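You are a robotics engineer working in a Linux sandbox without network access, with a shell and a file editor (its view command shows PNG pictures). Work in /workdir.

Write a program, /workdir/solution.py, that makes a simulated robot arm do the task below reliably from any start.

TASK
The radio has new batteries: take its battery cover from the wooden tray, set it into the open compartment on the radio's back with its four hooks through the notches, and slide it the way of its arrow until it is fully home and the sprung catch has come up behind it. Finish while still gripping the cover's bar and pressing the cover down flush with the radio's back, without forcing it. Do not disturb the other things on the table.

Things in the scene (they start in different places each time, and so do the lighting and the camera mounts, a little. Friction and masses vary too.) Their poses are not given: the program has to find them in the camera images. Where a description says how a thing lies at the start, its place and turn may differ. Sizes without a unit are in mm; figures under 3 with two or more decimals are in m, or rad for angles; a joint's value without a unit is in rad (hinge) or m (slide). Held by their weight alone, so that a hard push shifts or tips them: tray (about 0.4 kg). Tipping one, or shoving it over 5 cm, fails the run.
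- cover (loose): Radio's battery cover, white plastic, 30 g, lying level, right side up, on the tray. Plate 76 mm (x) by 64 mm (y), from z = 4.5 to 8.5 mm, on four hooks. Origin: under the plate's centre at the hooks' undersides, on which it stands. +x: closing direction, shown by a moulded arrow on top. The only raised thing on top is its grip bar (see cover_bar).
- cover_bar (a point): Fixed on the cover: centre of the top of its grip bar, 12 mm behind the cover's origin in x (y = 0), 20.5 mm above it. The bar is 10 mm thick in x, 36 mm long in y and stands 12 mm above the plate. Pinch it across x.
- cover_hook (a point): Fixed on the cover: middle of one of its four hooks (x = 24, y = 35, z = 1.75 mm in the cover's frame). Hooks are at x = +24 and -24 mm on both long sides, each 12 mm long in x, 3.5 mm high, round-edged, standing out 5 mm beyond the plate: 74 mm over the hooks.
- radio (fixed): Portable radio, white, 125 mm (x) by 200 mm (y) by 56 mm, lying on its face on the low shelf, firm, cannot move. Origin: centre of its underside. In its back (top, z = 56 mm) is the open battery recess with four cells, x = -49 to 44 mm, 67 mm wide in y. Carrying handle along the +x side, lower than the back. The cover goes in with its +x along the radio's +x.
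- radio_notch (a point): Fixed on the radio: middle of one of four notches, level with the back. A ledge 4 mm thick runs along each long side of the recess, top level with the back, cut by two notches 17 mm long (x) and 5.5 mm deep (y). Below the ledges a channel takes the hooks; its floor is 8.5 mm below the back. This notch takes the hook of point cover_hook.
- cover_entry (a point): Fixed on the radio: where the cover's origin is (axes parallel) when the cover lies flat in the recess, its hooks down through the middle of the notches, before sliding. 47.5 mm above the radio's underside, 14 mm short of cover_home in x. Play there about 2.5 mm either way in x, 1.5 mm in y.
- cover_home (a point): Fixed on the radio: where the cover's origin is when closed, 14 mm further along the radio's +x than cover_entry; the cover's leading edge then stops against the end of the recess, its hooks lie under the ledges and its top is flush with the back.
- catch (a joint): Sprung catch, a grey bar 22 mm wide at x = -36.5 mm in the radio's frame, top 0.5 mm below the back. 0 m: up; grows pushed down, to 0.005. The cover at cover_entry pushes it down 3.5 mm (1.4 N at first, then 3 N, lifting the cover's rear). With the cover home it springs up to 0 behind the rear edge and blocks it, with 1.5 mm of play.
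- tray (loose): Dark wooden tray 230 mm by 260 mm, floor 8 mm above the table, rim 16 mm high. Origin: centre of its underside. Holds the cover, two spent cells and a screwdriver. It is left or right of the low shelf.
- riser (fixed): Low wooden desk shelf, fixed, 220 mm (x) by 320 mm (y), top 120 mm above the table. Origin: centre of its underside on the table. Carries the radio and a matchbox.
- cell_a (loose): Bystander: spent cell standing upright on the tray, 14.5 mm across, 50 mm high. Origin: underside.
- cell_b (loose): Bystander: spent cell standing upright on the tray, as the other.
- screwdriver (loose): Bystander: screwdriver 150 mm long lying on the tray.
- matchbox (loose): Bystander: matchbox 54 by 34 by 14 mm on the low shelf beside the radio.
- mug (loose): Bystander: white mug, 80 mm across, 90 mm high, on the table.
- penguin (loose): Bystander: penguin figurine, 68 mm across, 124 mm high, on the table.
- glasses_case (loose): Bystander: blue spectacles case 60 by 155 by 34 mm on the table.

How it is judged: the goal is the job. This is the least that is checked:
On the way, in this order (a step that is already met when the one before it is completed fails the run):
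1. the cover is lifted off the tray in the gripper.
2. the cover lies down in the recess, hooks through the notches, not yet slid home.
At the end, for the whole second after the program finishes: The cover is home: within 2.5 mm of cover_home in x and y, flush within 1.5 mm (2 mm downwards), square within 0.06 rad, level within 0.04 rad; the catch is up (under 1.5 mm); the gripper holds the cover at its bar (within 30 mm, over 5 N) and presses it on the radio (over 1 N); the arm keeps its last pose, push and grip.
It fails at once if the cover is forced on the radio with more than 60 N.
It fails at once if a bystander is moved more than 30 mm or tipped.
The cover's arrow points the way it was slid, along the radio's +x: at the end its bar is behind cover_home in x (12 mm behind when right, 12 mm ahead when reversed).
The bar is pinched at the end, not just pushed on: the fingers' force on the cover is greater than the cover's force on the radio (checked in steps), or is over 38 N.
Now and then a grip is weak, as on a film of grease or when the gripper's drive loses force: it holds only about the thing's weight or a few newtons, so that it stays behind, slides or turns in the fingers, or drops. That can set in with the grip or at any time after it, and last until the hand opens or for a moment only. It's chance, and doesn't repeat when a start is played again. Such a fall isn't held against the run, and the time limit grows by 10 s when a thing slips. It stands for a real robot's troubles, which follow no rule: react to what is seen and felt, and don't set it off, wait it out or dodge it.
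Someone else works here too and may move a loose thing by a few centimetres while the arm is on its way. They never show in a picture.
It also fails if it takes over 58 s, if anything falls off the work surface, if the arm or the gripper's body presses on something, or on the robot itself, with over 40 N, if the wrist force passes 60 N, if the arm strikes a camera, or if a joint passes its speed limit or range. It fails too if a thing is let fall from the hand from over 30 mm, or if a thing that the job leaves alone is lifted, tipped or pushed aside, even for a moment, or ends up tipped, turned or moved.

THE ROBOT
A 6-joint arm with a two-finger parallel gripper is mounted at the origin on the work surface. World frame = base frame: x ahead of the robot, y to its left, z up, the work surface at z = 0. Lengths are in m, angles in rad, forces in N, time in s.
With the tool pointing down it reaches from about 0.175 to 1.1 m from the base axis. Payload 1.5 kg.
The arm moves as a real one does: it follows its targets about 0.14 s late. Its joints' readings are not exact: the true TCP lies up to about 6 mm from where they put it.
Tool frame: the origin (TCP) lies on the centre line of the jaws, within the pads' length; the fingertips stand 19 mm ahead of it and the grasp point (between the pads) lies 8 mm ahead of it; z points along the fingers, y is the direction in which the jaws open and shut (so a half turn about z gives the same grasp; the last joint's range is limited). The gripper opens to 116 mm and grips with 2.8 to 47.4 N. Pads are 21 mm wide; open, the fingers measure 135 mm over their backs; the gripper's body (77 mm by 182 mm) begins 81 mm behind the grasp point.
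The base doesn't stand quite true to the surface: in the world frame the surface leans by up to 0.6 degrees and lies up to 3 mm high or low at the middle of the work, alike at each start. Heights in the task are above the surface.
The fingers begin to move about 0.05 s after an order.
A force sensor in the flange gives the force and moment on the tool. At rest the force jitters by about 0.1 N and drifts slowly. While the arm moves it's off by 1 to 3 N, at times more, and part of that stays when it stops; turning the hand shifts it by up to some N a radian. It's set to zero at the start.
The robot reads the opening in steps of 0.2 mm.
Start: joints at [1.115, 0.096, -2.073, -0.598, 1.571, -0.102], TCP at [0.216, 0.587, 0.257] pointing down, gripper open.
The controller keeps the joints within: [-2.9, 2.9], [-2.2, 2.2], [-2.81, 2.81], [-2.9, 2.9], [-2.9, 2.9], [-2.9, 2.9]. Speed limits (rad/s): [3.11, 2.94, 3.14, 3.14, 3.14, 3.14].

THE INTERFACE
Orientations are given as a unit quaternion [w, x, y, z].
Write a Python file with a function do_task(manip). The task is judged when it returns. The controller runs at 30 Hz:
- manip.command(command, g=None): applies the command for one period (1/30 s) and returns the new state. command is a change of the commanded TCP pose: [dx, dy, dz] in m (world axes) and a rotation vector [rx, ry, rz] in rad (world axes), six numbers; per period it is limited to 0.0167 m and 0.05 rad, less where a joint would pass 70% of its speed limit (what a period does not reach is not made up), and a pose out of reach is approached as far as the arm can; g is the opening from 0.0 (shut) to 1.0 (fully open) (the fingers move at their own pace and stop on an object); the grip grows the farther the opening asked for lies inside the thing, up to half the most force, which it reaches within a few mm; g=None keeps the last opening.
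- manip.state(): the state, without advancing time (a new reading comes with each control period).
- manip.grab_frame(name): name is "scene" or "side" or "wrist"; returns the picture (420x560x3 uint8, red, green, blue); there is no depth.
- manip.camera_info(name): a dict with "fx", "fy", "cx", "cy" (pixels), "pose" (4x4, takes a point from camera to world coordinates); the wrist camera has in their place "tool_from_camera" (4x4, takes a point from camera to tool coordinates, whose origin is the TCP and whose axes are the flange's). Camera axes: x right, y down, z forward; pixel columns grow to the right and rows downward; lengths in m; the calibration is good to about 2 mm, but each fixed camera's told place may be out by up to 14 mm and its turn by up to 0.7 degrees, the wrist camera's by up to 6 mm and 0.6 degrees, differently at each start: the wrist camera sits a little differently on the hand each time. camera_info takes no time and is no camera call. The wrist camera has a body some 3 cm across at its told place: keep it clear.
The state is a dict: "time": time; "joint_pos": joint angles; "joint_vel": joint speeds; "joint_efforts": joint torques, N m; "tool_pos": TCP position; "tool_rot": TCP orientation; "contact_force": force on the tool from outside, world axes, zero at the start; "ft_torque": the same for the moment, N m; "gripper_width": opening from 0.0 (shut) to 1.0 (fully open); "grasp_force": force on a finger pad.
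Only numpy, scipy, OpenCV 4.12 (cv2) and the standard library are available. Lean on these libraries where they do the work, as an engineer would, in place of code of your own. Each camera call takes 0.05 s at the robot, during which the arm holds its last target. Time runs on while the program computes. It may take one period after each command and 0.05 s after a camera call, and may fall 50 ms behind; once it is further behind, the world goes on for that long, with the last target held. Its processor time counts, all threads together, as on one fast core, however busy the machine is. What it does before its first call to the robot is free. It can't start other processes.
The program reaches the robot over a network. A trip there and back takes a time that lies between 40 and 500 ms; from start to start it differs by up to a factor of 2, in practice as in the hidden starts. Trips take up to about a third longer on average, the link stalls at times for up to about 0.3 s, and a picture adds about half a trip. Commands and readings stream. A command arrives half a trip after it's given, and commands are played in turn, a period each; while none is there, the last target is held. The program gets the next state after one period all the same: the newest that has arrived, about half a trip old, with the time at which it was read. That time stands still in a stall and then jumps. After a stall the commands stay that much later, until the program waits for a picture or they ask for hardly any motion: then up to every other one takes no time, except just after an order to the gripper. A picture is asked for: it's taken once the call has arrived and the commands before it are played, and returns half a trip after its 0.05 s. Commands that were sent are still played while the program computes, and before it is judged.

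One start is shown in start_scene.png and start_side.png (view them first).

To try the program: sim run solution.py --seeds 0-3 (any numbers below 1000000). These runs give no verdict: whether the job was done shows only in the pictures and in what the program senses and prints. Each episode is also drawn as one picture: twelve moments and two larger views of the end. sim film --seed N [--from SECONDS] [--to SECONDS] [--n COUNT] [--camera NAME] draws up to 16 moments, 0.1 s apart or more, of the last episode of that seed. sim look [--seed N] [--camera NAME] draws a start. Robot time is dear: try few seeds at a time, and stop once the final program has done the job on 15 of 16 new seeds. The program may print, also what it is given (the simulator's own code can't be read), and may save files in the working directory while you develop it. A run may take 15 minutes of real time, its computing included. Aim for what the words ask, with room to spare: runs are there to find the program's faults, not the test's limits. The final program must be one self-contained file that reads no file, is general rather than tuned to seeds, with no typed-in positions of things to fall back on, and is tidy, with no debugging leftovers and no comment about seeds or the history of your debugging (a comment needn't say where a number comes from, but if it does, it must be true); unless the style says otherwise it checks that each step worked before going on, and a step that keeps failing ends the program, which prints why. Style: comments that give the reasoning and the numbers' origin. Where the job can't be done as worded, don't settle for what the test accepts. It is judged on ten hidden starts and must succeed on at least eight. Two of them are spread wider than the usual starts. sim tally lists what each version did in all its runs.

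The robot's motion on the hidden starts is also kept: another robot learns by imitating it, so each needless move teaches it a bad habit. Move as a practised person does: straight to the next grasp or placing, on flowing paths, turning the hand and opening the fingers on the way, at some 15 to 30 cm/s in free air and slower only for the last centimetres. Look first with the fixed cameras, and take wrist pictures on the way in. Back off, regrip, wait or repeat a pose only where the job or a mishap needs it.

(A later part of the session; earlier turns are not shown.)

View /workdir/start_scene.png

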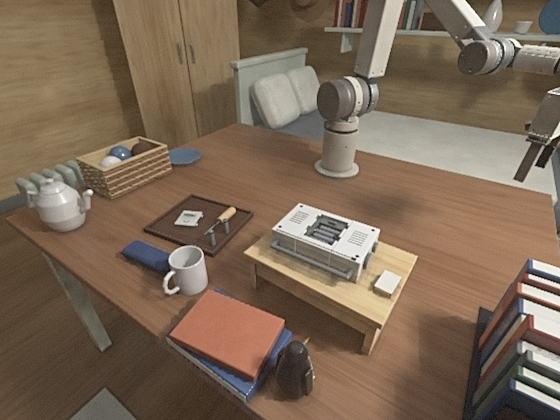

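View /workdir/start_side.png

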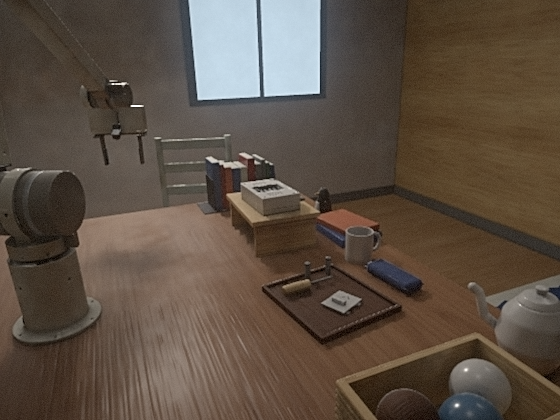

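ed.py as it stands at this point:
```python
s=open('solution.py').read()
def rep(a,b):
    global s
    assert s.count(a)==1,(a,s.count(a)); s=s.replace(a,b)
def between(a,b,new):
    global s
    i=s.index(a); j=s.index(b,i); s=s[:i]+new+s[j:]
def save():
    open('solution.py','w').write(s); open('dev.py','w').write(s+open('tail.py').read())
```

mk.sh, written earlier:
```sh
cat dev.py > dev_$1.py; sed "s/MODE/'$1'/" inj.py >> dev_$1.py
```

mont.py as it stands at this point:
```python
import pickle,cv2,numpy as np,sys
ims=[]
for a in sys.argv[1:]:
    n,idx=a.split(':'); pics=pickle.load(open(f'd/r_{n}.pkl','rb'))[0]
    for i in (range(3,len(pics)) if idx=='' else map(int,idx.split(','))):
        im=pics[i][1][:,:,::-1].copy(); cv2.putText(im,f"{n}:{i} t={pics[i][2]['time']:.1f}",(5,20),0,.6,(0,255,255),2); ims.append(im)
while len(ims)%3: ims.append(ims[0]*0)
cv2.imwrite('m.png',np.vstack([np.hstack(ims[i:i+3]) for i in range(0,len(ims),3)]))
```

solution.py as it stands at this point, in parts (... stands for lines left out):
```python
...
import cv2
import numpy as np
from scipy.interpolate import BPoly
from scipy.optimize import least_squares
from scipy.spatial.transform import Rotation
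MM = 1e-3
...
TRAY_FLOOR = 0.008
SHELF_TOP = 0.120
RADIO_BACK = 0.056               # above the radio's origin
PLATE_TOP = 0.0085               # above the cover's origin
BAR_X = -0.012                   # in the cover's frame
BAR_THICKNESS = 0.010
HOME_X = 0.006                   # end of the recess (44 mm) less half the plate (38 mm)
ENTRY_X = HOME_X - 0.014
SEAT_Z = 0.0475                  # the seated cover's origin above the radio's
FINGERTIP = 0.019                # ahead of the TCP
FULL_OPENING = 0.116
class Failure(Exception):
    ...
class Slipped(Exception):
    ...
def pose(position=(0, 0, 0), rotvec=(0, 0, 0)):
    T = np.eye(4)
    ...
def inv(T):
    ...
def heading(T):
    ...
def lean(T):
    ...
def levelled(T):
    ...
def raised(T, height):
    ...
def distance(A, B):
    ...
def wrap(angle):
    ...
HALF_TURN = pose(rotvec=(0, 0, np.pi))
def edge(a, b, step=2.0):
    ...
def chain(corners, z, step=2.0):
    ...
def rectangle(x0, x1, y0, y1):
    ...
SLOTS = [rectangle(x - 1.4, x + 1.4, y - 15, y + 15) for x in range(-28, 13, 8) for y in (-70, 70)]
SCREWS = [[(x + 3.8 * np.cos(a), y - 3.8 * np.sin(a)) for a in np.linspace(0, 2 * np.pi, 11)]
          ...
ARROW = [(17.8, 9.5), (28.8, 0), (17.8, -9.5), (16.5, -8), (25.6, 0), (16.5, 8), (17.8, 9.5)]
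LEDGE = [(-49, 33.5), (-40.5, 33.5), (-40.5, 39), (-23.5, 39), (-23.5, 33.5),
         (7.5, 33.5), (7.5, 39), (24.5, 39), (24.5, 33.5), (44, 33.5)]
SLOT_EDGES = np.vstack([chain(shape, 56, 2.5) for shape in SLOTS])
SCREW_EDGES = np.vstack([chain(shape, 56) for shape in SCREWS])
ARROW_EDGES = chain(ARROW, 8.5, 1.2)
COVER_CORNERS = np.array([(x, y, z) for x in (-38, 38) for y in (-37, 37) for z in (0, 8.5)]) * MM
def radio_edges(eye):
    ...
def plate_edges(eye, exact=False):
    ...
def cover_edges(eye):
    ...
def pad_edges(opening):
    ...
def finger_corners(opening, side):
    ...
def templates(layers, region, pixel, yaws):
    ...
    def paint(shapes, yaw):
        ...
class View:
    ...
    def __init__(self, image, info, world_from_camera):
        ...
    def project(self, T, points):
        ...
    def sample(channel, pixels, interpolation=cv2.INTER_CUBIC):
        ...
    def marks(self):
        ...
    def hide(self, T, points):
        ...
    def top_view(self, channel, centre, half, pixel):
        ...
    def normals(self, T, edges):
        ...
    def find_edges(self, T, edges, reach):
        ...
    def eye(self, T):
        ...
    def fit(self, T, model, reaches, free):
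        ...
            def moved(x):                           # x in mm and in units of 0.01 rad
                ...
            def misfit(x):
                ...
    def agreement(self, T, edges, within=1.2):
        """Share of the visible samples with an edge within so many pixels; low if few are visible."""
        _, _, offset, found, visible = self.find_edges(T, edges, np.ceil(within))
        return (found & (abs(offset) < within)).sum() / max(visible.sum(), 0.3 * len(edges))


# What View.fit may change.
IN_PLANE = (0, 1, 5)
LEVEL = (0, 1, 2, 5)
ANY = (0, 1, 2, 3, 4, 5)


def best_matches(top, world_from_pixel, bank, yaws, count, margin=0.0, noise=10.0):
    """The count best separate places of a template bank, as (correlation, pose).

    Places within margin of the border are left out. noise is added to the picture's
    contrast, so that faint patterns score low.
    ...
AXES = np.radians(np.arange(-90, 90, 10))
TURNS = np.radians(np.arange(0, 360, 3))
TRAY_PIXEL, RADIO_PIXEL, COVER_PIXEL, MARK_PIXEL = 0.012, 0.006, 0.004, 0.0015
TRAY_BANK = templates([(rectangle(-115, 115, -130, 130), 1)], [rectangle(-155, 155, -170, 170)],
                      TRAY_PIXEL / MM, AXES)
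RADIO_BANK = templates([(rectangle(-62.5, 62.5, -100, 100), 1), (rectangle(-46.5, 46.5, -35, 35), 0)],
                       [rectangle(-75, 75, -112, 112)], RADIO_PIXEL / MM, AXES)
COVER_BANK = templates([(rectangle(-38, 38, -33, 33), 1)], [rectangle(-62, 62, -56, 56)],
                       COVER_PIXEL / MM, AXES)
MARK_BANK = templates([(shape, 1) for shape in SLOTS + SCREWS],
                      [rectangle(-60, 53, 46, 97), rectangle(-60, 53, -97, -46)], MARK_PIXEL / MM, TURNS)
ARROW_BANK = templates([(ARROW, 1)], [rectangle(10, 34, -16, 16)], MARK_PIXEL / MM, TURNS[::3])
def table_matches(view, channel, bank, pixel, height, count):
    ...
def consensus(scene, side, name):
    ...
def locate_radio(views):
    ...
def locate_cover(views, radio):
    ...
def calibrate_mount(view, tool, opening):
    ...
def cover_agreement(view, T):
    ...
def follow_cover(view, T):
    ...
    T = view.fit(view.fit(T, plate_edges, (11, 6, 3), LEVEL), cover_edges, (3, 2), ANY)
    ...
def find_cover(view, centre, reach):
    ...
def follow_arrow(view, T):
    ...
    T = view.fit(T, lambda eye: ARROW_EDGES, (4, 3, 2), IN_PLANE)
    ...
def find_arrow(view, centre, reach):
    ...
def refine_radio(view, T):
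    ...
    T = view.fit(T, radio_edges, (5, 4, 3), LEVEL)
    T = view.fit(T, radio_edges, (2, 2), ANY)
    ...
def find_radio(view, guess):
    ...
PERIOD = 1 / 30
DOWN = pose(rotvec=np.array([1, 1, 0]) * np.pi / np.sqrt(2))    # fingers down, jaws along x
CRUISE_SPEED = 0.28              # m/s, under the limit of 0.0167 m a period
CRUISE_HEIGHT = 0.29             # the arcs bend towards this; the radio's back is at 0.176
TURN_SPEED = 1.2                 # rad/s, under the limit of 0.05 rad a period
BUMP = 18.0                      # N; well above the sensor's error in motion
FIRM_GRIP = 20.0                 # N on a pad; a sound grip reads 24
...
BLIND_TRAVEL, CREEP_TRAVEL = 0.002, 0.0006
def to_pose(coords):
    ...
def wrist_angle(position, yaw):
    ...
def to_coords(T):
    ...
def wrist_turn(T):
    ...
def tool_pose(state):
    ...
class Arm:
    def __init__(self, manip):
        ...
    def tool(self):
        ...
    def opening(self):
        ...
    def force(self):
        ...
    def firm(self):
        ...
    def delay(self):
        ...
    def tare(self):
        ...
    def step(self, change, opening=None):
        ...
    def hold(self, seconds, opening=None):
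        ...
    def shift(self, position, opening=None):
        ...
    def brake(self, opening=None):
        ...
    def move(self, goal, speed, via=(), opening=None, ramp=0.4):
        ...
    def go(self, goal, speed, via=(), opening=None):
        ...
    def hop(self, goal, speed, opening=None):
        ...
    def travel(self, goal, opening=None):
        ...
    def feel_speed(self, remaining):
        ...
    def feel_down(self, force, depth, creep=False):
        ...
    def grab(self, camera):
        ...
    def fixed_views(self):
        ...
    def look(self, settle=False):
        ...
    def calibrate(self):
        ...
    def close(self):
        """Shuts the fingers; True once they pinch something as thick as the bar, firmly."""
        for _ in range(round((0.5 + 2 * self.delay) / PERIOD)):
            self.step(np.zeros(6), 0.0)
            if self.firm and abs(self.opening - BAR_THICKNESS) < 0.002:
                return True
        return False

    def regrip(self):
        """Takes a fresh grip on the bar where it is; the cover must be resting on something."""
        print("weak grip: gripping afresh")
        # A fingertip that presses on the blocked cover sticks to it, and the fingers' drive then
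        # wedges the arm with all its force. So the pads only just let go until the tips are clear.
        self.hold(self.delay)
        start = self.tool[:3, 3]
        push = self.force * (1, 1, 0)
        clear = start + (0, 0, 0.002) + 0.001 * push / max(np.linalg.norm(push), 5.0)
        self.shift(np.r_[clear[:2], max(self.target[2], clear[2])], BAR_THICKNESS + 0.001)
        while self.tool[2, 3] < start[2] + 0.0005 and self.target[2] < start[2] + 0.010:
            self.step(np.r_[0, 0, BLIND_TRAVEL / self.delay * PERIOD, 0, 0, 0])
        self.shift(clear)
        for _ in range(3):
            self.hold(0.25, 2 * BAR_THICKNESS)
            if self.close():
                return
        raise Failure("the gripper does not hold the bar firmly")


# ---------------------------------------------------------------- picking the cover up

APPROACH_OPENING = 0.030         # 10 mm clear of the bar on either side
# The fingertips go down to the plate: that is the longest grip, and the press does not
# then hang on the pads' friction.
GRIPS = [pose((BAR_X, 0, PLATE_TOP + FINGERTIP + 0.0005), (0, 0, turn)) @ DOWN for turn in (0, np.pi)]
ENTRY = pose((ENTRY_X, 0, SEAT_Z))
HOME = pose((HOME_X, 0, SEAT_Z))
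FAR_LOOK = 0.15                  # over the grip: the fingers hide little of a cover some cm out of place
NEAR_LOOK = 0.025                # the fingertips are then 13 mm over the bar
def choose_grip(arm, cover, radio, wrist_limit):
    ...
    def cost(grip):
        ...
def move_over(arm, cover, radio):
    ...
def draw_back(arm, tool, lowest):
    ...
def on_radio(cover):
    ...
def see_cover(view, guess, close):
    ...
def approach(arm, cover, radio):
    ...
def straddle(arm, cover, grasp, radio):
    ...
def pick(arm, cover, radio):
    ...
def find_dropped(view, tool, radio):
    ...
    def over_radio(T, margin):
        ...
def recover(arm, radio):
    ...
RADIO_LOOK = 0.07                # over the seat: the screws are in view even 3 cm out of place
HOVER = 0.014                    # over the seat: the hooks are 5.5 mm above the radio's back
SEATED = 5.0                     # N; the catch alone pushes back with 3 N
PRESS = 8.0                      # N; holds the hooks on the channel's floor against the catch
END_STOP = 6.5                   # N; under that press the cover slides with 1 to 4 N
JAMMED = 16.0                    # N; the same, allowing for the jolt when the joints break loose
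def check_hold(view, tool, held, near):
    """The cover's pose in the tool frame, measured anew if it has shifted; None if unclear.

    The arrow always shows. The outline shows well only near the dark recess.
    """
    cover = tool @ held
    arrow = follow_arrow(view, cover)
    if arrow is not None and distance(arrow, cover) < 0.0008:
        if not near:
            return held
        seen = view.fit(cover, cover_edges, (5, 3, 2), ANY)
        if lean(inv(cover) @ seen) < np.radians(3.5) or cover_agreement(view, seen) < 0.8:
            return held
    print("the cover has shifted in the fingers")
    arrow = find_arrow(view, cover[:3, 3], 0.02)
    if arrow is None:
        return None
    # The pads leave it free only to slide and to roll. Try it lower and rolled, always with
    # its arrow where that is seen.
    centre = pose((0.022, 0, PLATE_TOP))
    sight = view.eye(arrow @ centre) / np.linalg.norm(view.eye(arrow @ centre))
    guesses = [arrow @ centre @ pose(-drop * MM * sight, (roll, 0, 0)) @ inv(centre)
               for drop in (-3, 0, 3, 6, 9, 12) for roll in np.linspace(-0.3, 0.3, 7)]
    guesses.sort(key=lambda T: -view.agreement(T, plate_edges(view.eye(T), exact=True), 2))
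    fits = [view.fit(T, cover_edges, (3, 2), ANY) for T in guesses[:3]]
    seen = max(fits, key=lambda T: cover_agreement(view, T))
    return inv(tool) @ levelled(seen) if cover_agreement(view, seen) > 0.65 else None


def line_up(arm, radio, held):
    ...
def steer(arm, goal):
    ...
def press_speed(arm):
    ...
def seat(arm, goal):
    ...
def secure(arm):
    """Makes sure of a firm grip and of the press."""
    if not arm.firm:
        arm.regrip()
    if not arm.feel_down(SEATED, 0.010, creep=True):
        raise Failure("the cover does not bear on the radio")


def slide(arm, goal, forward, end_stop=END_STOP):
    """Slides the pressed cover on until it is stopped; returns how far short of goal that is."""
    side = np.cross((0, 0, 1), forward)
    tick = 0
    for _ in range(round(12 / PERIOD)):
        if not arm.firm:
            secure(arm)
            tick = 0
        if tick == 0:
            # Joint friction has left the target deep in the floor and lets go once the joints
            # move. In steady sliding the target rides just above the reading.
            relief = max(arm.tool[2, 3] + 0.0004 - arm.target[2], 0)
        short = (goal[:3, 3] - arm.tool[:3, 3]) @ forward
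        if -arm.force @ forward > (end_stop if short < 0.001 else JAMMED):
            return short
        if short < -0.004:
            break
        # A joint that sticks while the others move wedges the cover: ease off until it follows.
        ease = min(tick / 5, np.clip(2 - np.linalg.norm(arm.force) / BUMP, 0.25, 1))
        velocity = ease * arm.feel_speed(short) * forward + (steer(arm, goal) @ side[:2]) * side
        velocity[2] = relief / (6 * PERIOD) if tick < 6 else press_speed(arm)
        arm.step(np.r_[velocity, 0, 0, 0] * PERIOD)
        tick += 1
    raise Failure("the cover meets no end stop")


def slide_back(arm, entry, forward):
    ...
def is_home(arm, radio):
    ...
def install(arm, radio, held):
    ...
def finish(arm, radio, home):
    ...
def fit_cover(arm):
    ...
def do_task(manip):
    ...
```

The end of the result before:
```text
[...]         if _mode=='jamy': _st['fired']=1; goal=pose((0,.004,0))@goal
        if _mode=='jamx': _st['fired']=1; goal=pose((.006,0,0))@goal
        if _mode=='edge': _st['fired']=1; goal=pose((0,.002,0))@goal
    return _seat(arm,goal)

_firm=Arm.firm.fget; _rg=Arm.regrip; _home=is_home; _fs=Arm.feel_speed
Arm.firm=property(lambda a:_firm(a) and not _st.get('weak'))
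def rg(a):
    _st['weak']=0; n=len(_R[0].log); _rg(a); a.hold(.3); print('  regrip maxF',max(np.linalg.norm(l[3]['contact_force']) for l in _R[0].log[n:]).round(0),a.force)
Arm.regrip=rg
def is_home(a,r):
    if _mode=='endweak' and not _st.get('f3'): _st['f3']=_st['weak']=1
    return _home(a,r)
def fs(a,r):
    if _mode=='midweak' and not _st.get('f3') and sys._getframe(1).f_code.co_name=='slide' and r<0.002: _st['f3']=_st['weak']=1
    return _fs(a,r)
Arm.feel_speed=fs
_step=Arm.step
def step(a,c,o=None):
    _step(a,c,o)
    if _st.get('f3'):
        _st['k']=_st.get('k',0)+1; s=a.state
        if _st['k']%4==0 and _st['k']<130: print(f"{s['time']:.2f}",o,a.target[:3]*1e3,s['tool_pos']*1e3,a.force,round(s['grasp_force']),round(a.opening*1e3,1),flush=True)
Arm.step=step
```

```bash
cd /workdir && cat >> inj.py <<'E'

_cl=Arm.close; _lu=line_up
def cl(a):
    r=_cl(a)
    if _mode=='pickweak' and not _st.get('f4'): _st['f4']=_st['weak']=1
    return r
Arm.close=cl
def line_up(arm,radio,held):
    r,h=_lu(arm,radio,held)
    return (raised(r,-0.002) if _mode=='pickweak' else r),h
E
sh mk.sh pickweak; sim run dev_pickweak.py --seeds 2005 2>&1 | tail -30
```

```text
seed 2005: ran (23.9 s, 0.72 s of it while the program computed)
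  peaks (forces smoothed over 0.04 s; joint_speed as a share of its limit): {'wrist_N': 19.88, 'joint_speed': 0.25}
  printed:
      [5.4] see_cover maxF 0 [ 614.9  -308.6    11.53] [ 0.24 -0.85 -2.28] ag 1.00 moved 19.2
      [7.0] see_cover maxF 0 [ 613.42 -310.21    9.56] [ 0.06 -0.25 -2.55] ag 1.00 moved 2.2
    weak grip: gripping afresh
      regrip maxF 10.0 [-1.89  1.08  9.15]
      [10.9] see_cover maxF 0 [ 613.64 -310.54    9.22] [ 0.02 -0.4  -2.63] ag 1.00 moved 0.7
      [10.9] pick maxF 10 off [-0.62 -0.2   5.5 ] F [-2.05  1.12  8.78] grip 24 q6 -2.10 delay 0.31
      [15.5] line_up maxF 1 [495.38 227.15 121.95] [ 0.    0.   11.43] coarse err 13 res [ 3.29  1.55 17.17]
      [18.0] seat maxF 5 0.00273279735955001 [0.22 0.07 2.73] F [-1.39 -0.61  5.33]
      [21.5] slide maxF 16 -0.14 [0.07 0.35 2.56] F [-6.81 -1.2  12.88]
      [21.8] is_home maxF 0 True F [-10.81  -2.69  16.38] grip 24
    the cover is home
      after [-11.13  -2.92  16.79]
    ID 181664
seed 2005 drawn, picture: /workdir/pics/film_70_2005.png
1 run
```

```bash
cd /workdir && python3 - <<'E'
from ed import *
between("    def regrip(self):","\n\n# ---------------------------------------------------------------- picking",'''    def unload(self):
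        """Takes the fingertips off the seated cover, so that the fingers can open.

        A fingertip that presses on the blocked cover sticks to it, and the fingers' drive then
        wedges the arm with all its force. So the pads only just let go until the tips are clear.
        """
        self.hold(self.delay)
        start = self.tool[:3, 3]
        push = self.force * (1, 1, 0)
        clear = start + (0, 0, 0.002) + 0.001 * push / max(np.linalg.norm(push), 5.0)
        self.shift(np.r_[clear[:2], max(self.target[2], clear[2])], BAR_THICKNESS + 0.001)
        while self.tool[2, 3] < start[2] + 0.0005 and self.target[2] < start[2] + 0.010:
            self.step(np.r_[0, 0, BLIND_TRAVEL / self.delay * PERIOD, 0, 0, 0])
        self.shift(clear)

    def regrip(self):
        """Takes a fresh grip on the bar where it is; the cover must be resting on something."""
        print("weak grip: gripping afresh")
        for _ in range(3):
            self.hold(0.25, 2 * BAR_THICKNESS)
            if self.close():
                return
        raise Failure("the gripper does not hold the bar firmly")
''')
rep('''    if not arm.firm:
        arm.regrip()
    if not arm.feel_down''','''    if not arm.firm:
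        arm.unload()
        arm.regrip()
    if not arm.feel_down''')
save()
E
sed -i 's/raised(r,-0.002)/raised(r,-0.003)/' inj.py; sh mk.sh pickweak; sim run dev_pickweak.py --seeds 2005 2>&1 | tail -30
```

```text
seed 2005: ran (27.49 s, 0.77 s of it while the program computed)
  peaks (forces smoothed over 0.04 s; joint_speed as a share of its limit): {'wrist_N': 19.74, 'joint_speed': 0.25}
  printed:
      [5.4] see_cover maxF 0 [ 614.9  -308.6    11.53] [ 0.24 -0.85 -2.28] ag 1.00 moved 19.2
      [7.0] see_cover maxF 0 [ 613.39 -310.2     9.54] [ 0.06 -0.24 -2.55] ag 1.00 moved 2.2
    weak grip: gripping afresh
      regrip maxF 4.0 [-1.21  1.    3.85]
      [9.8] see_cover maxF 0 [ 612.9  -310.48    9.3 ] [ 0.02 -0.26 -2.59] ag 1.00 moved 1.1
      [9.8] pick maxF 4 off [-0.99 -0.26  0.71] F [-1.25  1.1   3.81] grip 24 q6 -2.10 delay 0.31
      [14.3] line_up maxF 1 [495.45 227.18 121.75] [ 0.    0.   11.44] coarse err 13 res [ 1.38  1.76 15.63]
      [16.6] seat maxF 5 0.003920271842029949 [0.24 0.23 3.92] F [-1.09 -1.04  5.11]
    the cover caught on the rim of the recess
      [19.6] line_up maxF 7 [495.49 226.96 122.34] [ 0.   0.  11.4] coarse err 0 res [ 0.72  0.6  15.56]
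      [21.9] seat maxF 7 0.003277096325379064 [0.2  0.41 3.28] F [-1.64 -1.35  6.74]
      [25.1] slide maxF 15 -0.00 [-0.04  0.22  3.14] F [-7.14 -1.57 13.68]
      [25.4] is_home maxF 0 True F [-10.78  -2.6   16.58] grip 24
    the cover is home
      after [-10.9   -2.62  16.62]
    ID 181664
seed 2005 drawn, picture: /workdir/pics/film_71_2005.png
1 run
```

```bash
cd /workdir && sim run solution.py --seeds 3000-3007 2>&1 | grep -v drawn
```

```text
seed 3000: ran (20.91 s, 0.79 s of it while the program computed)
  peaks (forces smoothed over 0.04 s; joint_speed as a share of its limit): {'wrist_N': 26.78, 'joint_speed': 0.31}
  printed:
    the cover is home
seed 3001: ran (21.31 s, 0.68 s of it while the program computed)
  peaks (forces smoothed over 0.04 s; joint_speed as a share of its limit): {'wrist_N': 19.09, 'joint_speed': 0.36}
  printed:
    weak grip: gripping afresh
    the cover is home
seed 3002: ran (26.67 s, 0.88 s of it while the program computed)
  peaks (forces smoothed over 0.04 s; joint_speed as a share of its limit): {'wrist_N': 24.02, 'joint_speed': 0.31}
  printed:
    the cover has shifted in the fingers
    the cover caught on the rim of the recess
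    the cover is home
seed 3003: ran (20.84 s, 0.63 s of it while the program computed)
  peaks (forces smoothed over 0.04 s; joint_speed as a share of its limit): {'wrist_N': 20.54, 'joint_speed': 0.31}
  printed:
    the cover is home
seed 3004: ran (23.31 s, 0.86 s of it while the program computed)
  peaks (forces smoothed over 0.04 s; joint_speed as a share of its limit): {'wrist_N': 16.2, 'joint_speed': 0.26}
  printed:
    the cover has shifted in the fingers
    the cover caught on the rim of the recess
    the cover is home
seed 3005: ran (19.26 s, 0.62 s of it while the program computed)
  peaks (forces smoothed over 0.04 s; joint_speed as a share of its limit): {'wrist_N': 14.0, 'joint_speed': 0.29}
  printed:
    the cover is home
seed 3006: ran (18.94 s, 0.61 s of it while the program computed)
  peaks (forces smoothed over 0.04 s; joint_speed as a share of its limit): {'wrist_N': 19.04, 'joint_speed': 0.25}
  printed:
    the cover is home
seed 3007: ran (20.47 s, 0.6 s of it while the program computed)
  peaks (forces smoothed over 0.04 s; joint_speed as a share of its limit): {'wrist_N': 22.32, 'joint_speed': 0.26}
  printed:
    the cover is home
8 run
```

```bash
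cd /workdir && sim film --seed 3002 --from 7 --to 19 --n 16 --camera wrist; sim film --seed 3004 --from 6.5 --to 17 --n 16 --camera wrist; sim tally | tail -1; ls -t pics | head -12
```

```text
picture: /workdir/pics/part_1_3002.png
picture: /workdir/pics/part_2_3004.png
version 32, solution.py as it stands: 8 runs, on seeds 3000-3007; peak wrist force 27 N, highest fall 0 mm, largest shift of a thing to be left alone 0 mm
part_2_3004.png
part_1_3002.png
film_79_3007.png
film_79_3006.png
film_79_3005.png
film_79_3004.png
film_79_3003.png
film_79_3002.png
film_79_3001.png
film_79_3000.png
film_71_2005.png
film_70_2005.png
```

View /workdir/pics/part_1_3002.png

View /workdir/pics/part_2_3004.png

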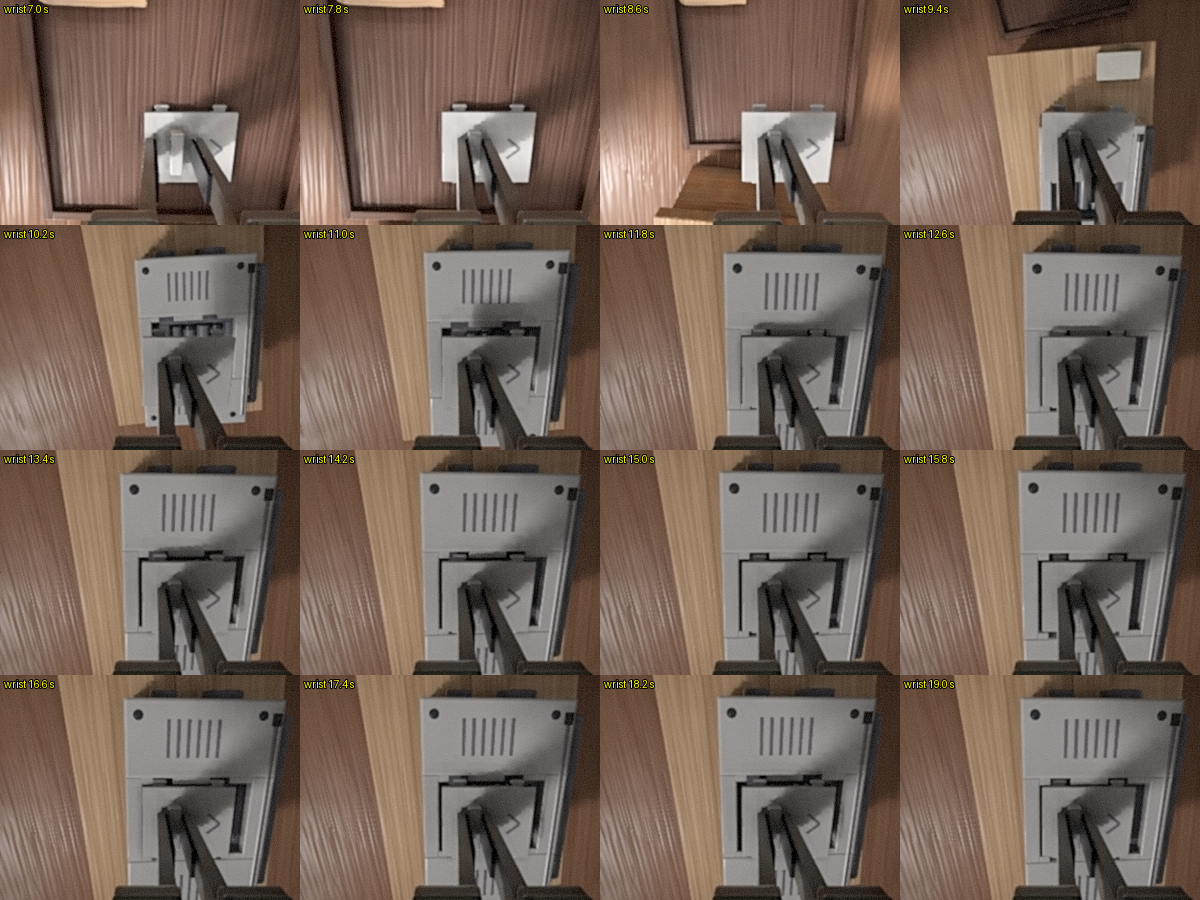

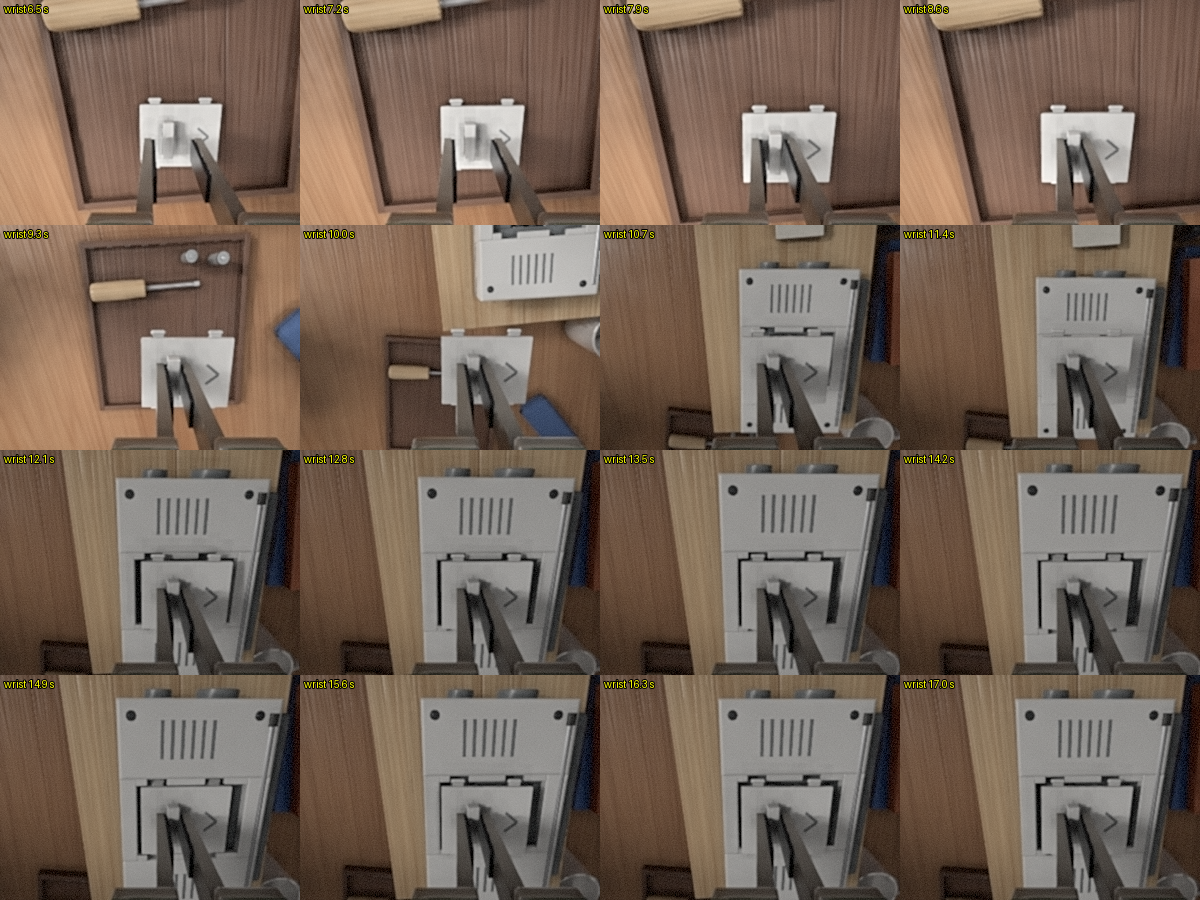

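```bash
cd /workdir && cat >> tail.py <<'E'
_ch=check_hold; _H=[]
def check_hold(view,tool,held,near):
    r=_ch(view,tool,held,near); _H.append((view.image.astype(np.uint8),view.camera,view.clear.copy(),tool,held,near))
    print('  check_hold',near,None if r is None else sh(inv(held)@r))
    pickle.dump((_H,_A[0].wrist_info),open(f'/workdir/d/h_{int(abs(_R[0].m.camera_info("scene")["pose"][0,3])*1e9)%1000000}.pkl','wb'))
    return r
E
python3 -c "
from ed import *; save()"; sim run dev.py --seeds 3002 2>&1 | tail -22;  sim run dev.py --seeds 3004 2>&1 | tail -22
```

```text
seed 3002: ran (23.18 s, 1.02 s of it while the program computed)
  peaks (forces smoothed over 0.04 s; joint_speed as a share of its limit): {'wrist_N': 24.84, 'joint_speed': 0.31}
  printed:
      [4.2] see_cover maxF 0 [478.48 193.61  13.06] [ 0.79 -0.22  6.66] ag 1.00 moved 13.7
      [5.9] see_cover maxF 0 [479.48 191.3   10.42] [0.99 0.23 6.65] ag 0.96 moved 2.5
      [7.7] see_cover maxF 0 [479.38 191.12  10.68] [0.27 0.11 6.39] ag 0.97 moved 0.6
      [7.7] pick maxF 2 off [-0.44 -0.12  0.6 ] F [-0.29  0.61 -0.26] grip 24 q6 -1.43 delay 0.39
      check_hold False [0. 0. 0.] [-0. -0. -0.]
    the cover has shifted in the fingers
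      check_hold True [ 0.2  -0.17 -0.95] [-0.09  0.06 -0.08]
      [12.1] line_up maxF 2 [ 464.04 -113.47  121.2 ] [ 0.    0.   -6.45] coarse err 13 res [-1.56  3.04 11.25]
      [15.8] seat maxF 5 -0.00013991006416499974 [-0.06  0.55 -0.14] F [-0.94  0.23  5.15]
      [20.6] slide maxF 20 -0.61 [ 0.61 -0.01 -0.4 ] F [-6.88  0.69 13.17]
      [21.0] is_home maxF 0 True F [-15.08   2.33  20.31] grip 24
    the cover is home
      after [-14.93   2.56  20.03]
    ID 73013
seed 3002 drawn, picture: /workdir/pics/film_80_3002.png
1 run
seed 3004: ran (20.91 s, 0.77 s of it while the program computed)
  peaks (forces smoothed over 0.04 s; joint_speed as a share of its limit): {'wrist_N': 19.42, 'joint_speed': 0.26}
  printed:
      [5.1] see_cover maxF 0 [ 497.63 -257.6    10.86] [  0.25  -0.86 -12.49] ag 1.00 moved 19.5
      [6.7] see_cover maxF 0 [ 496.41 -258.42    9.81] [  0.1    0.3  -12.82] ag 1.00 moved 1.5
      [8.2] see_cover maxF 0 [ 495.47 -258.72    9.45] [  0.26   0.16 -13.16] ag 1.00 moved 1.3
      [8.2] pick maxF 2 off [-1.17 -0.22  0.88] F [-0.5   0.83 -0.01] grip 24 q6 -1.95 delay 0.30
      check_hold False [0. 0. 0.] [-0. -0. -0.]
      check_hold True [0. 0. 0.] [-0. -0. -0.]
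      [12.4] line_up maxF 2 [631.23 117.63 121.96] [ 0.    0.   -0.28] coarse err 25 res [ 1.05  2.37 14.88]
      [15.1] seat maxF 6 0.0003422633577727652 [ 0.3  -0.13  0.34] F [-1.63  1.35  5.6 ]
      [18.6] slide maxF 18 -0.34 [ 0.34 -0.02  0.19] F [-7.36 -0.61 13.08]
      [18.8] is_home maxF 0 True F [-11.14  -0.57  15.79] grip 24
    the cover is home
      after [-11.18  -0.92  15.86]
    ID 331802
seed 3004 drawn, picture: /workdir/pics/film_81_3004.png
1 run
```

```bash
cd /workdir && cat > ch.py <<'E'
import pickle,sys,numpy as np
from solution import *
np.set_printoptions(precision=2,suppress=True,linewidth=200)
def sh(T): return 'None' if T is None else f"{(T[:3,3]*1e3).round(2)} {np.degrees(Rotation.from_matrix(T[:3,:3]).as_rotvec()).round(2)}"
ims=[]
for n in sys.argv[1:]:
    H,info=pickle.load(open(f'd/h_{n}.pkl','rb'))
    for im,cam,clear,tool,held,near in H:
        v=View(im,info,cam); v.clear=clear; cover=tool@held
        a=v.fit(cover,lambda e:ARROW_EDGES,(4,3,2),IN_PLANE)
        seen=v.fit(cover,cover_edges,(5,3,2),ANY)
        c=pose((0.022,0,PLATE_TOP))
        print(n,near,'arrow',sh(inv(cover)@a),'ag %.2f'%v.agreement(a,ARROW_EDGES),'centre',round(distance(a@c,cover@c)*1e3,2),'| full',sh(inv(cover)@seen),'ag %.2f'%cover_agreement(v,seen),'orig %.2f %.2f'%(v.agreement(cover,ARROW_EDGES),v.agreement(cover,plate_edges(v.eye(cover),True))))
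        big=cv2.resize(im,None,fx=3,fy=3,interpolation=cv2.INTER_CUBIC)
        for p in v.project(cover,cover_edges(v.eye(cover))[:,:3]): cv2.circle(big,tuple(np.round(p*3+1).astype(int)),1,(255,0,0),-1)
        ims.append(big[500:1150,720:1420])
cv2.imwrite('m.png',np.vstack([np.hstack(ims[i:i+2]) for i in range(0,len(ims),2)])[...,::-1])
E
python3 ch.py 73013 331802
```

View /workdir/m.png

```text
73013 False arrow [0.23 0.   0.  ] [-0.    0.    0.36] ag 0.95 centre 0.27 | full [-0.72  0.15  1.2 ] [-3.22  4.59 -1.42] ag 0.42 orig 0.97 0.20
73013 True arrow [ 0.09 -0.37  0.  ] [-0.   -0.    1.68] ag 0.97 centre 0.29 | full [-0.23  0.11  1.58] [-0.28  3.86 -0.18] ag 0.87 orig 0.97 0.91
331802 False arrow [-0.   -0.75  0.  ] [-0.    0.    2.48] ag 0.87 centre 0.21 | full [-0.4   0.1   0.06] [ 1.96  1.45 -0.03] ag 0.73 orig 1.00 0.74
331802 True arrow [0.19 0.07 0.  ] [ 0.   -0.    0.05] ag 0.95 centre 0.22 | full [ 0.05 -0.05 -0.56] [ 0.46 -0.72  0.05] ag 0.93 orig 0.97 0.91
```

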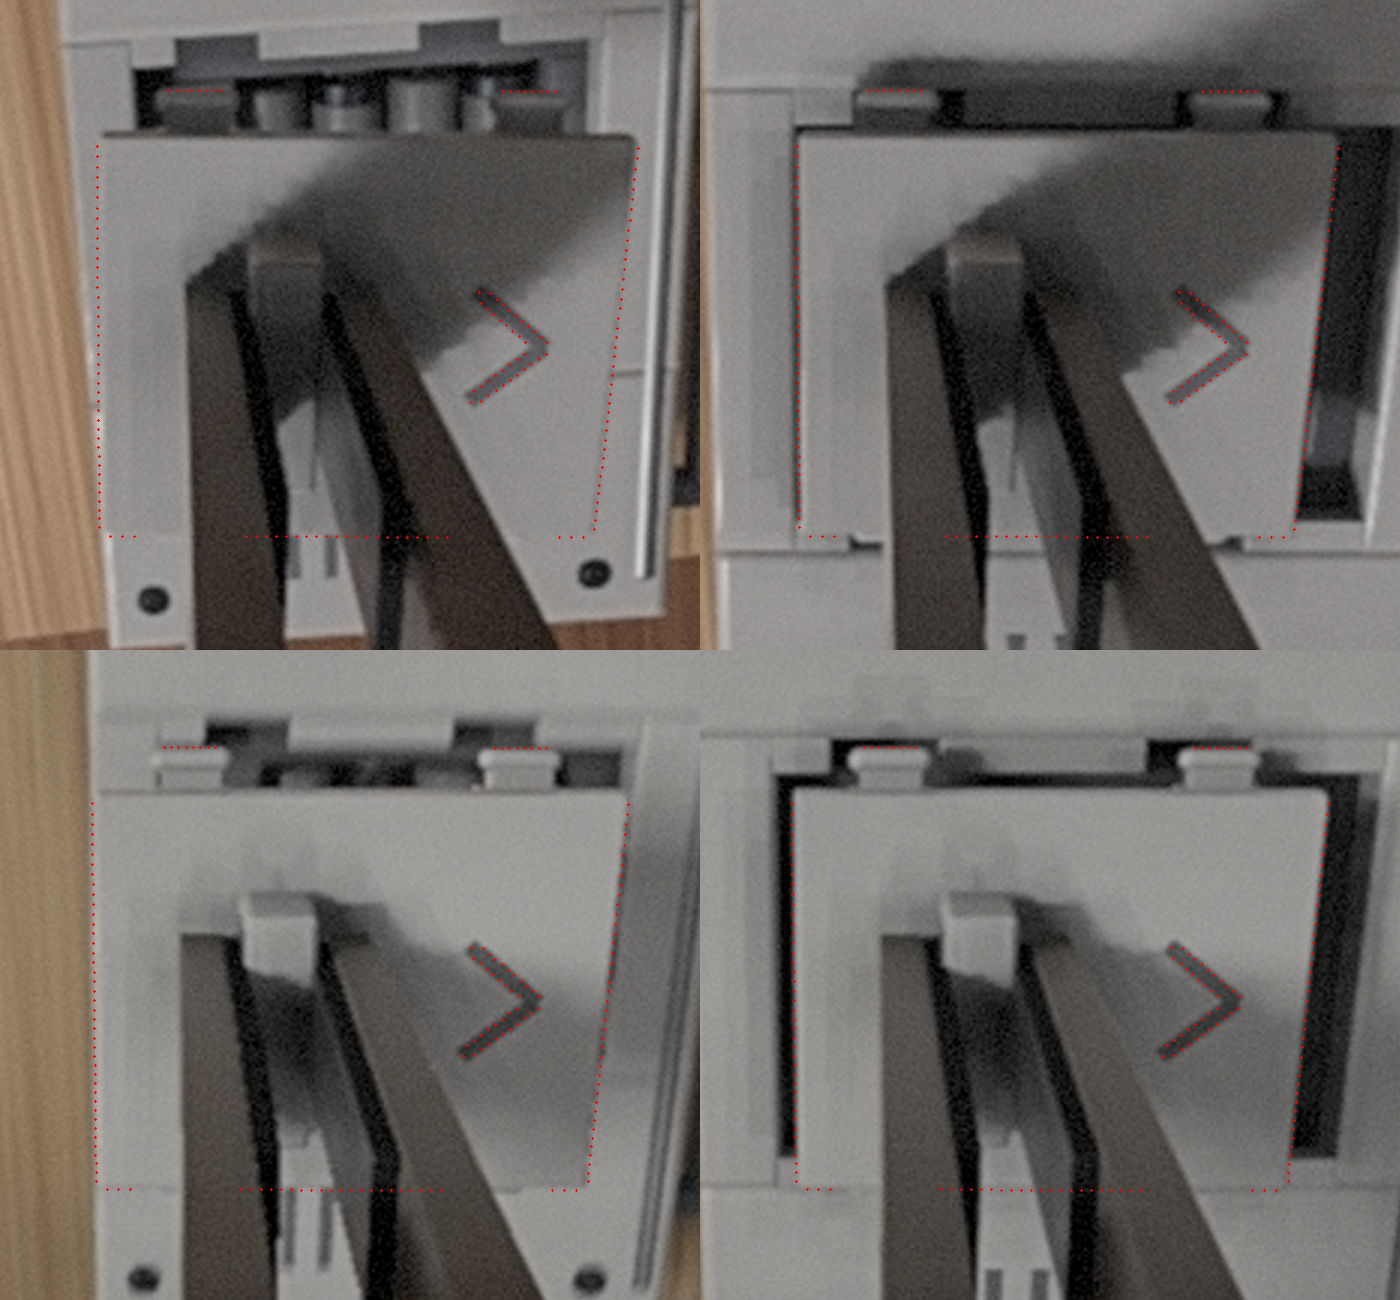

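```bash
cd /workdir && cp solution.py old_sol.py && python3 - <<'E'
from ed import *
rep('''LEVEL = (0, 1, 2, 5)
''','''LEVEL = (0, 1, 2, 5)
PINCHED = (1, 2, 3)              # between the pads the cover can only slide and roll
''')
between("    cover = tool @ held\n    arrow = follow_arrow","    guesses.sort(",'''    cover = tool @ held
    centre = pose((0.022, 0, PLATE_TOP))            # of the arrow, which shows its place better than its turn
    arrow = follow_arrow(view, cover)
    if arrow is not None and distance(arrow @ centre, cover @ centre) < 0.0008:
        if not near:
            return held
        seen = view.fit(cover, cover_edges, (5, 3, 2), PINCHED)
        if lean(inv(cover) @ seen) < np.radians(3.5) or cover_agreement(view, seen) < 0.8:
            return held
    print("the cover has shifted in the fingers")
    arrow = find_arrow(view, cover[:3, 3], 0.02)
    if arrow is None:
        return None
    # Try it lower and rolled, always with its arrow on the line of sight to where that is seen.
    spot = (inv(cover) @ arrow @ centre)[:3, 3]
    sight = (spot - view.eye(cover)) / np.linalg.norm(spot - view.eye(cover))
    guesses = [cover @ pose((spot + drop * MM * sight) * (0, 1, 1), (roll, 0, 0)) @ pose((0, 0, -PLATE_TOP))
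               for drop in (-3, 0, 3, 6, 9, 12) for roll in np.linspace(-0.3, 0.3, 7)]
''')
rep("fits = [view.fit(T, cover_edges, (3, 2), ANY) for T in guesses[:3]]","fits = [view.fit(T, cover_edges, (3, 2), PINCHED) for T in guesses[:3]]")
save()
E
cat > ch2.py <<'E'
import pickle,glob,os,io,contextlib,numpy as np
from solution import *
import solution,old_sol
np.set_printoptions(precision=1,suppress=True,linewidth=200)
def sh(T): return 'None' if T is None else f"{(T[:3,3]*1e3).round(1)}{np.degrees(Rotation.from_matrix(T[:3,:3]).as_rotvec()).round(1)}"
cases=[]
for n in (73013,331802):
    H,info=pickle.load(open(f'd/h_{n}.pkl','rb'))
    for im,cam,clear,tool,held,near in H:
        v=View(im,info,cam); v.clear=clear; cases.append((n,v,tool,held,near))
for n in (893644,581180,358433,613174,994497,2379,484625,181664):
    pics,log,info=pickle.load(open(f'd/r_{n}.pkl','rb'))
    V=[View(p[1],info[p[0]],info[p[0]]['pose']) for p in pics[:2]]
    radio=locate_radio(V); cover=locate_cover(V,radio)
    wi=info['wrist']; s=pics[2][2]
    mount=calibrate_mount(View(pics[2][1],wi,tool_pose(s)@wi['tool_from_camera']),tool_pose(s),s['gripper_width']*FULL_OPENING)
    def W(i):
        s=pics[i][2]; t=tool_pose(s); v=View(pics[i][1],wi,t@mount)
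        for sd in(1,-1): v.hide(t,finger_corners(s['gripper_width']*FULL_OPENING,sd))
        return v,t
    cover=see_cover(W(3)[0],cover,False); c4=see_cover(W(4)[0],cover,False); v,t=W(5); cover=see_cover(v,c4,True)
    held=inv(t)@levelled(cover)
    o=1 if n==181664 else 0
    cases+=[(n,*W(6+o),held,False),(n,*W(7+o),held,True)]
for n,v,tool,held,near in cases:
    for mod in (old_sol,solution):
        out=[]
        for P in (np.eye(4),pose((0,0.002,0.004)),pose((0,-.003,0.003),(.1,0,0))):
            b=io.StringIO()
            with contextlib.redirect_stdout(b): r=mod.check_hold(v,tool,held@P,near)
            out.append(('*' if b.getvalue() else ' ')+(sh(inv(held)@r) if r is not None else 'None').ljust(36))
        print(str(n).ljust(7),'near' if near else 'far ',mod.__name__[:3],*out)
E
python3 ch2.py
```

```text
73013   far  old  [0. 0. 0.][-0. -0. -0.]              *None                                 *None                                
73013   far  sol  [0. 0. 0.][-0. -0. -0.]              *None                                 *None                                
73013   near old *[ 0.2 -0.2 -0.9][-0.1  0.1 -0.1]     *[ 0.2 -0.2 -0.9][-0.1  0.1 -0.1]     *[ 0.2 -0.2 -0.9][-0.1  0.1 -0.1]    
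73013   near sol  [0. 0. 0.][-0. -0. -0.]              *[ 0.   0.  -0.5][-0.1  0.1 -0. ]     *[-0.   0.  -0.5][-0.1  0.1 -0. ]    
331802  far  old  [0. 0. 0.][-0. -0. -0.]              *[-0.4  0.1  0.1][-0.  -0.1 -0. ]     *[-0.4  0.1  0.1][-0.  -0.1 -0. ]    
331802  far  sol  [0. 0. 0.][-0. -0. -0.]              *[-0.  -0.3 -1.2][-0.  -0.1  0. ]     *[-0.  -0.3 -1.2][-0.  -0.1  0. ]    
331802  near old  [0. 0. 0.][-0. -0. -0.]              *[ 0.  -0.  -0.5][-0.1  0.1  0. ]     *[ 0.  -0.  -0.5][-0.1  0.1  0. ]    
331802  near sol  [0. 0. 0.][-0. -0. -0.]              *[-0.   0.1 -0.3][-0.1  0.1 -0. ]     *[-0.   0.1 -0.3][-0.1  0.1 -0. ]    
893644  far  old  [ 0. -0.  0.][ 0.  0. -0.]           *[-0.3 -0.2  0. ][-0.   0.1 -0.8]     *[-0.3 -0.2 -0.1][-0.   0.1 -0.8]    
893644  far  sol  [ 0. -0.  0.][ 0.  0. -0.]           *[ 0.  -0.4 -1.5][-0.   0.1 -0. ]     *[ 0.  -0.4 -1.4][-0.   0.1 -0. ]    
893644  near old  [ 0. -0.  0.][ 0.  0. -0.]           *[ 0.1 -0.2 -0.5][-0.1  0.   0.1]     *[ 0.1 -0.2 -0.5][-0.1  0.   0.1]    
893644  near sol  [ 0. -0.  0.][ 0.  0. -0.]           *[-0.  -0.2 -0.3][-0.1  0.  -0. ]     *[-0.  -0.2 -0.3][-0.1  0.  -0. ]    
581180  far  old  [ 0. -0. -0.][-0.  0.  0.]           *None                                 *None                                
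581180  far  sol  [ 0. -0. -0.][-0.  0.  0.]           *None                                 *None                                
581180  near old  [ 0. -0. -0.][-0.  0.  0.]           *[ 0.  -0.  -0.4][-0.1  0.   0.1]     *[ 0.  -0.  -0.3][-0.1  0.   0.1]    
581180  near sol  [ 0. -0. -0.][-0.  0.  0.]           *[-0.  -0.  -0.4][-0.1  0.  -0. ]     *[-0.  -0.  -0.4][-0.1  0.  -0. ]    
358433  far  old  [0. 0. 0.][0. 0. 0.]                 *None                                 *None                                
358433  far  sol  [0. 0. 0.][0. 0. 0.]                 *None                                 *None                                
358433  near old  [0. 0. 0.][0. 0. 0.]                 *[ 0.1 -0.  -0.6][-0.1  0.1 -0. ]     *[ 0.1 -0.  -0.7][-0.1  0.1 -0. ]    
358433  near sol  [0. 0. 0.][0. 0. 0.]                 *[-0.   0.1 -0.2][-0.1  0.1 -0. ]     *[-0.   0.1 -0.2][-0.1  0.1 -0. ]    
613174  far  old *[ 0.2 -5.8 -5. ][-7.5 -1.2  0.2]     *[ 0.2 -5.7 -4.9][-7.4 -1.2  0.2]     *[ 0.2 -5.8 -4.9][-7.4 -1.2  0.2]    
613174  far  sol *[ 0.  -5.6 -4.2][-7.6 -0.   0. ]     *[ 0.  -5.6 -4.2][-7.6 -0.   0. ]     *[ 0.  -5.5 -4.2][-7.5 -0.  -0. ]    
613174  near old *[ 0.2 -5.7 -4.7][-7.4 -1.3  0.1]     *[ 0.2 -5.7 -4.8][-7.4 -1.3  0.1]     *[ 0.2 -5.7 -4.7][-7.4 -1.3  0.1]    
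613174  near sol *[ 0.  -5.5 -4.2][-7.4 -1.3  0.1]     *[-0.  -5.5 -4.2][-7.4 -1.3  0.1]     *[-0.  -5.5 -4.2][-7.4 -1.3  0.1]    
994497  far  old  [0. 0. 0.][0. 0. 0.]                 *[-0.6 -0.   1.7][-2.1  4.5 -1. ]     *[-0.6 -0.   1.7][-2.1  4.4 -1. ]    
994497  far  sol  [0. 0. 0.][0. 0. 0.]                 *None                                 *None                                
994497  near old  [0. 0. 0.][0. 0. 0.]                 *[ 0.1 -0.1 -0.9][-0.1  0.1  0. ]     *[ 0.1 -0.1 -0.9][-0.1  0.1  0. ]    
994497  near sol  [0. 0. 0.][0. 0. 0.]                 *[ 0.   0.  -0.4][-0.1  0.1 -0. ]     *[-0.   0.  -0.4][-0.1  0.1 -0. ]    
2379    far  old  [ 0. -0.  0.][0. 0. 0.]              *None                                 *None                                
2379    far  sol  [ 0. -0.  0.][0. 0. 0.]              *None                                 *None                                
2379    near old  [ 0. -0.  0.][0. 0. 0.]              *[-0.   0.3 -0. ][-0.1  0.  -0. ]     *[-0.   0.3 -0. ][-0.1  0.  -0.1]    
2379    near sol  [ 0. -0.  0.][0. 0. 0.]              *[-0.   0.2 -0.2][-0.1  0.  -0. ]     *[-0.   0.2 -0.2][-0.1  0.  -0. ]    
484625  far  old  [ 0. -0.  0.][-0.  0. -0.]           *[-0.   0.5 -0.7][ 0.2 -0.2 -0.1]     *[-0.   0.5 -0.7][ 0.2 -0.2 -0.1]    
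484625  far  sol  [ 0. -0.  0.][-0.  0. -0.]           *None                                 *None                                
484625  near old  [ 0. -0.  0.][-0.  0. -0.]           *[ 0.  -0.1 -0.7][0.1 0.  0.1]        *[ 0.  -0.1 -0.7][0.1 0.  0.1]       
484625  near sol  [ 0. -0.  0.][-0.  0. -0.]           *[-0.  -0.1 -0.7][0.1 0.  0. ]        *[ 0.  -0.1 -0.7][0.1 0.  0. ]       
181664  far  old  [0. 0. 0.][0. 0. 0.]                 *[ 0.3 -0.7 -1. ][ 0. -0. -0.]        *[ 0.3 -0.7 -1. ][ 0. -0. -0.]       
181664  far  sol  [0. 0. 0.][0. 0. 0.]                 *[ 0.  -0.4 -0.1][ 0. -0. -0.]        *[ 0.  -0.4 -0. ][ 0. -0. -0.]       
181664  near old  [0. 0. 0.][0. 0. 0.]                 *[ 0.1 -0.1 -0.4][-0.1  0.1  0.1]     *[ 0.1 -0.1 -0.4][-0.1  0.1  0.1]    
181664  near sol  [0. 0. 0.][0. 0. 0.]                 *[-0.  -0.  -0.1][-0.1  0.1 -0. ]     *[-0.  -0.  -0.1][-0.1  0.1 -0. ]
```

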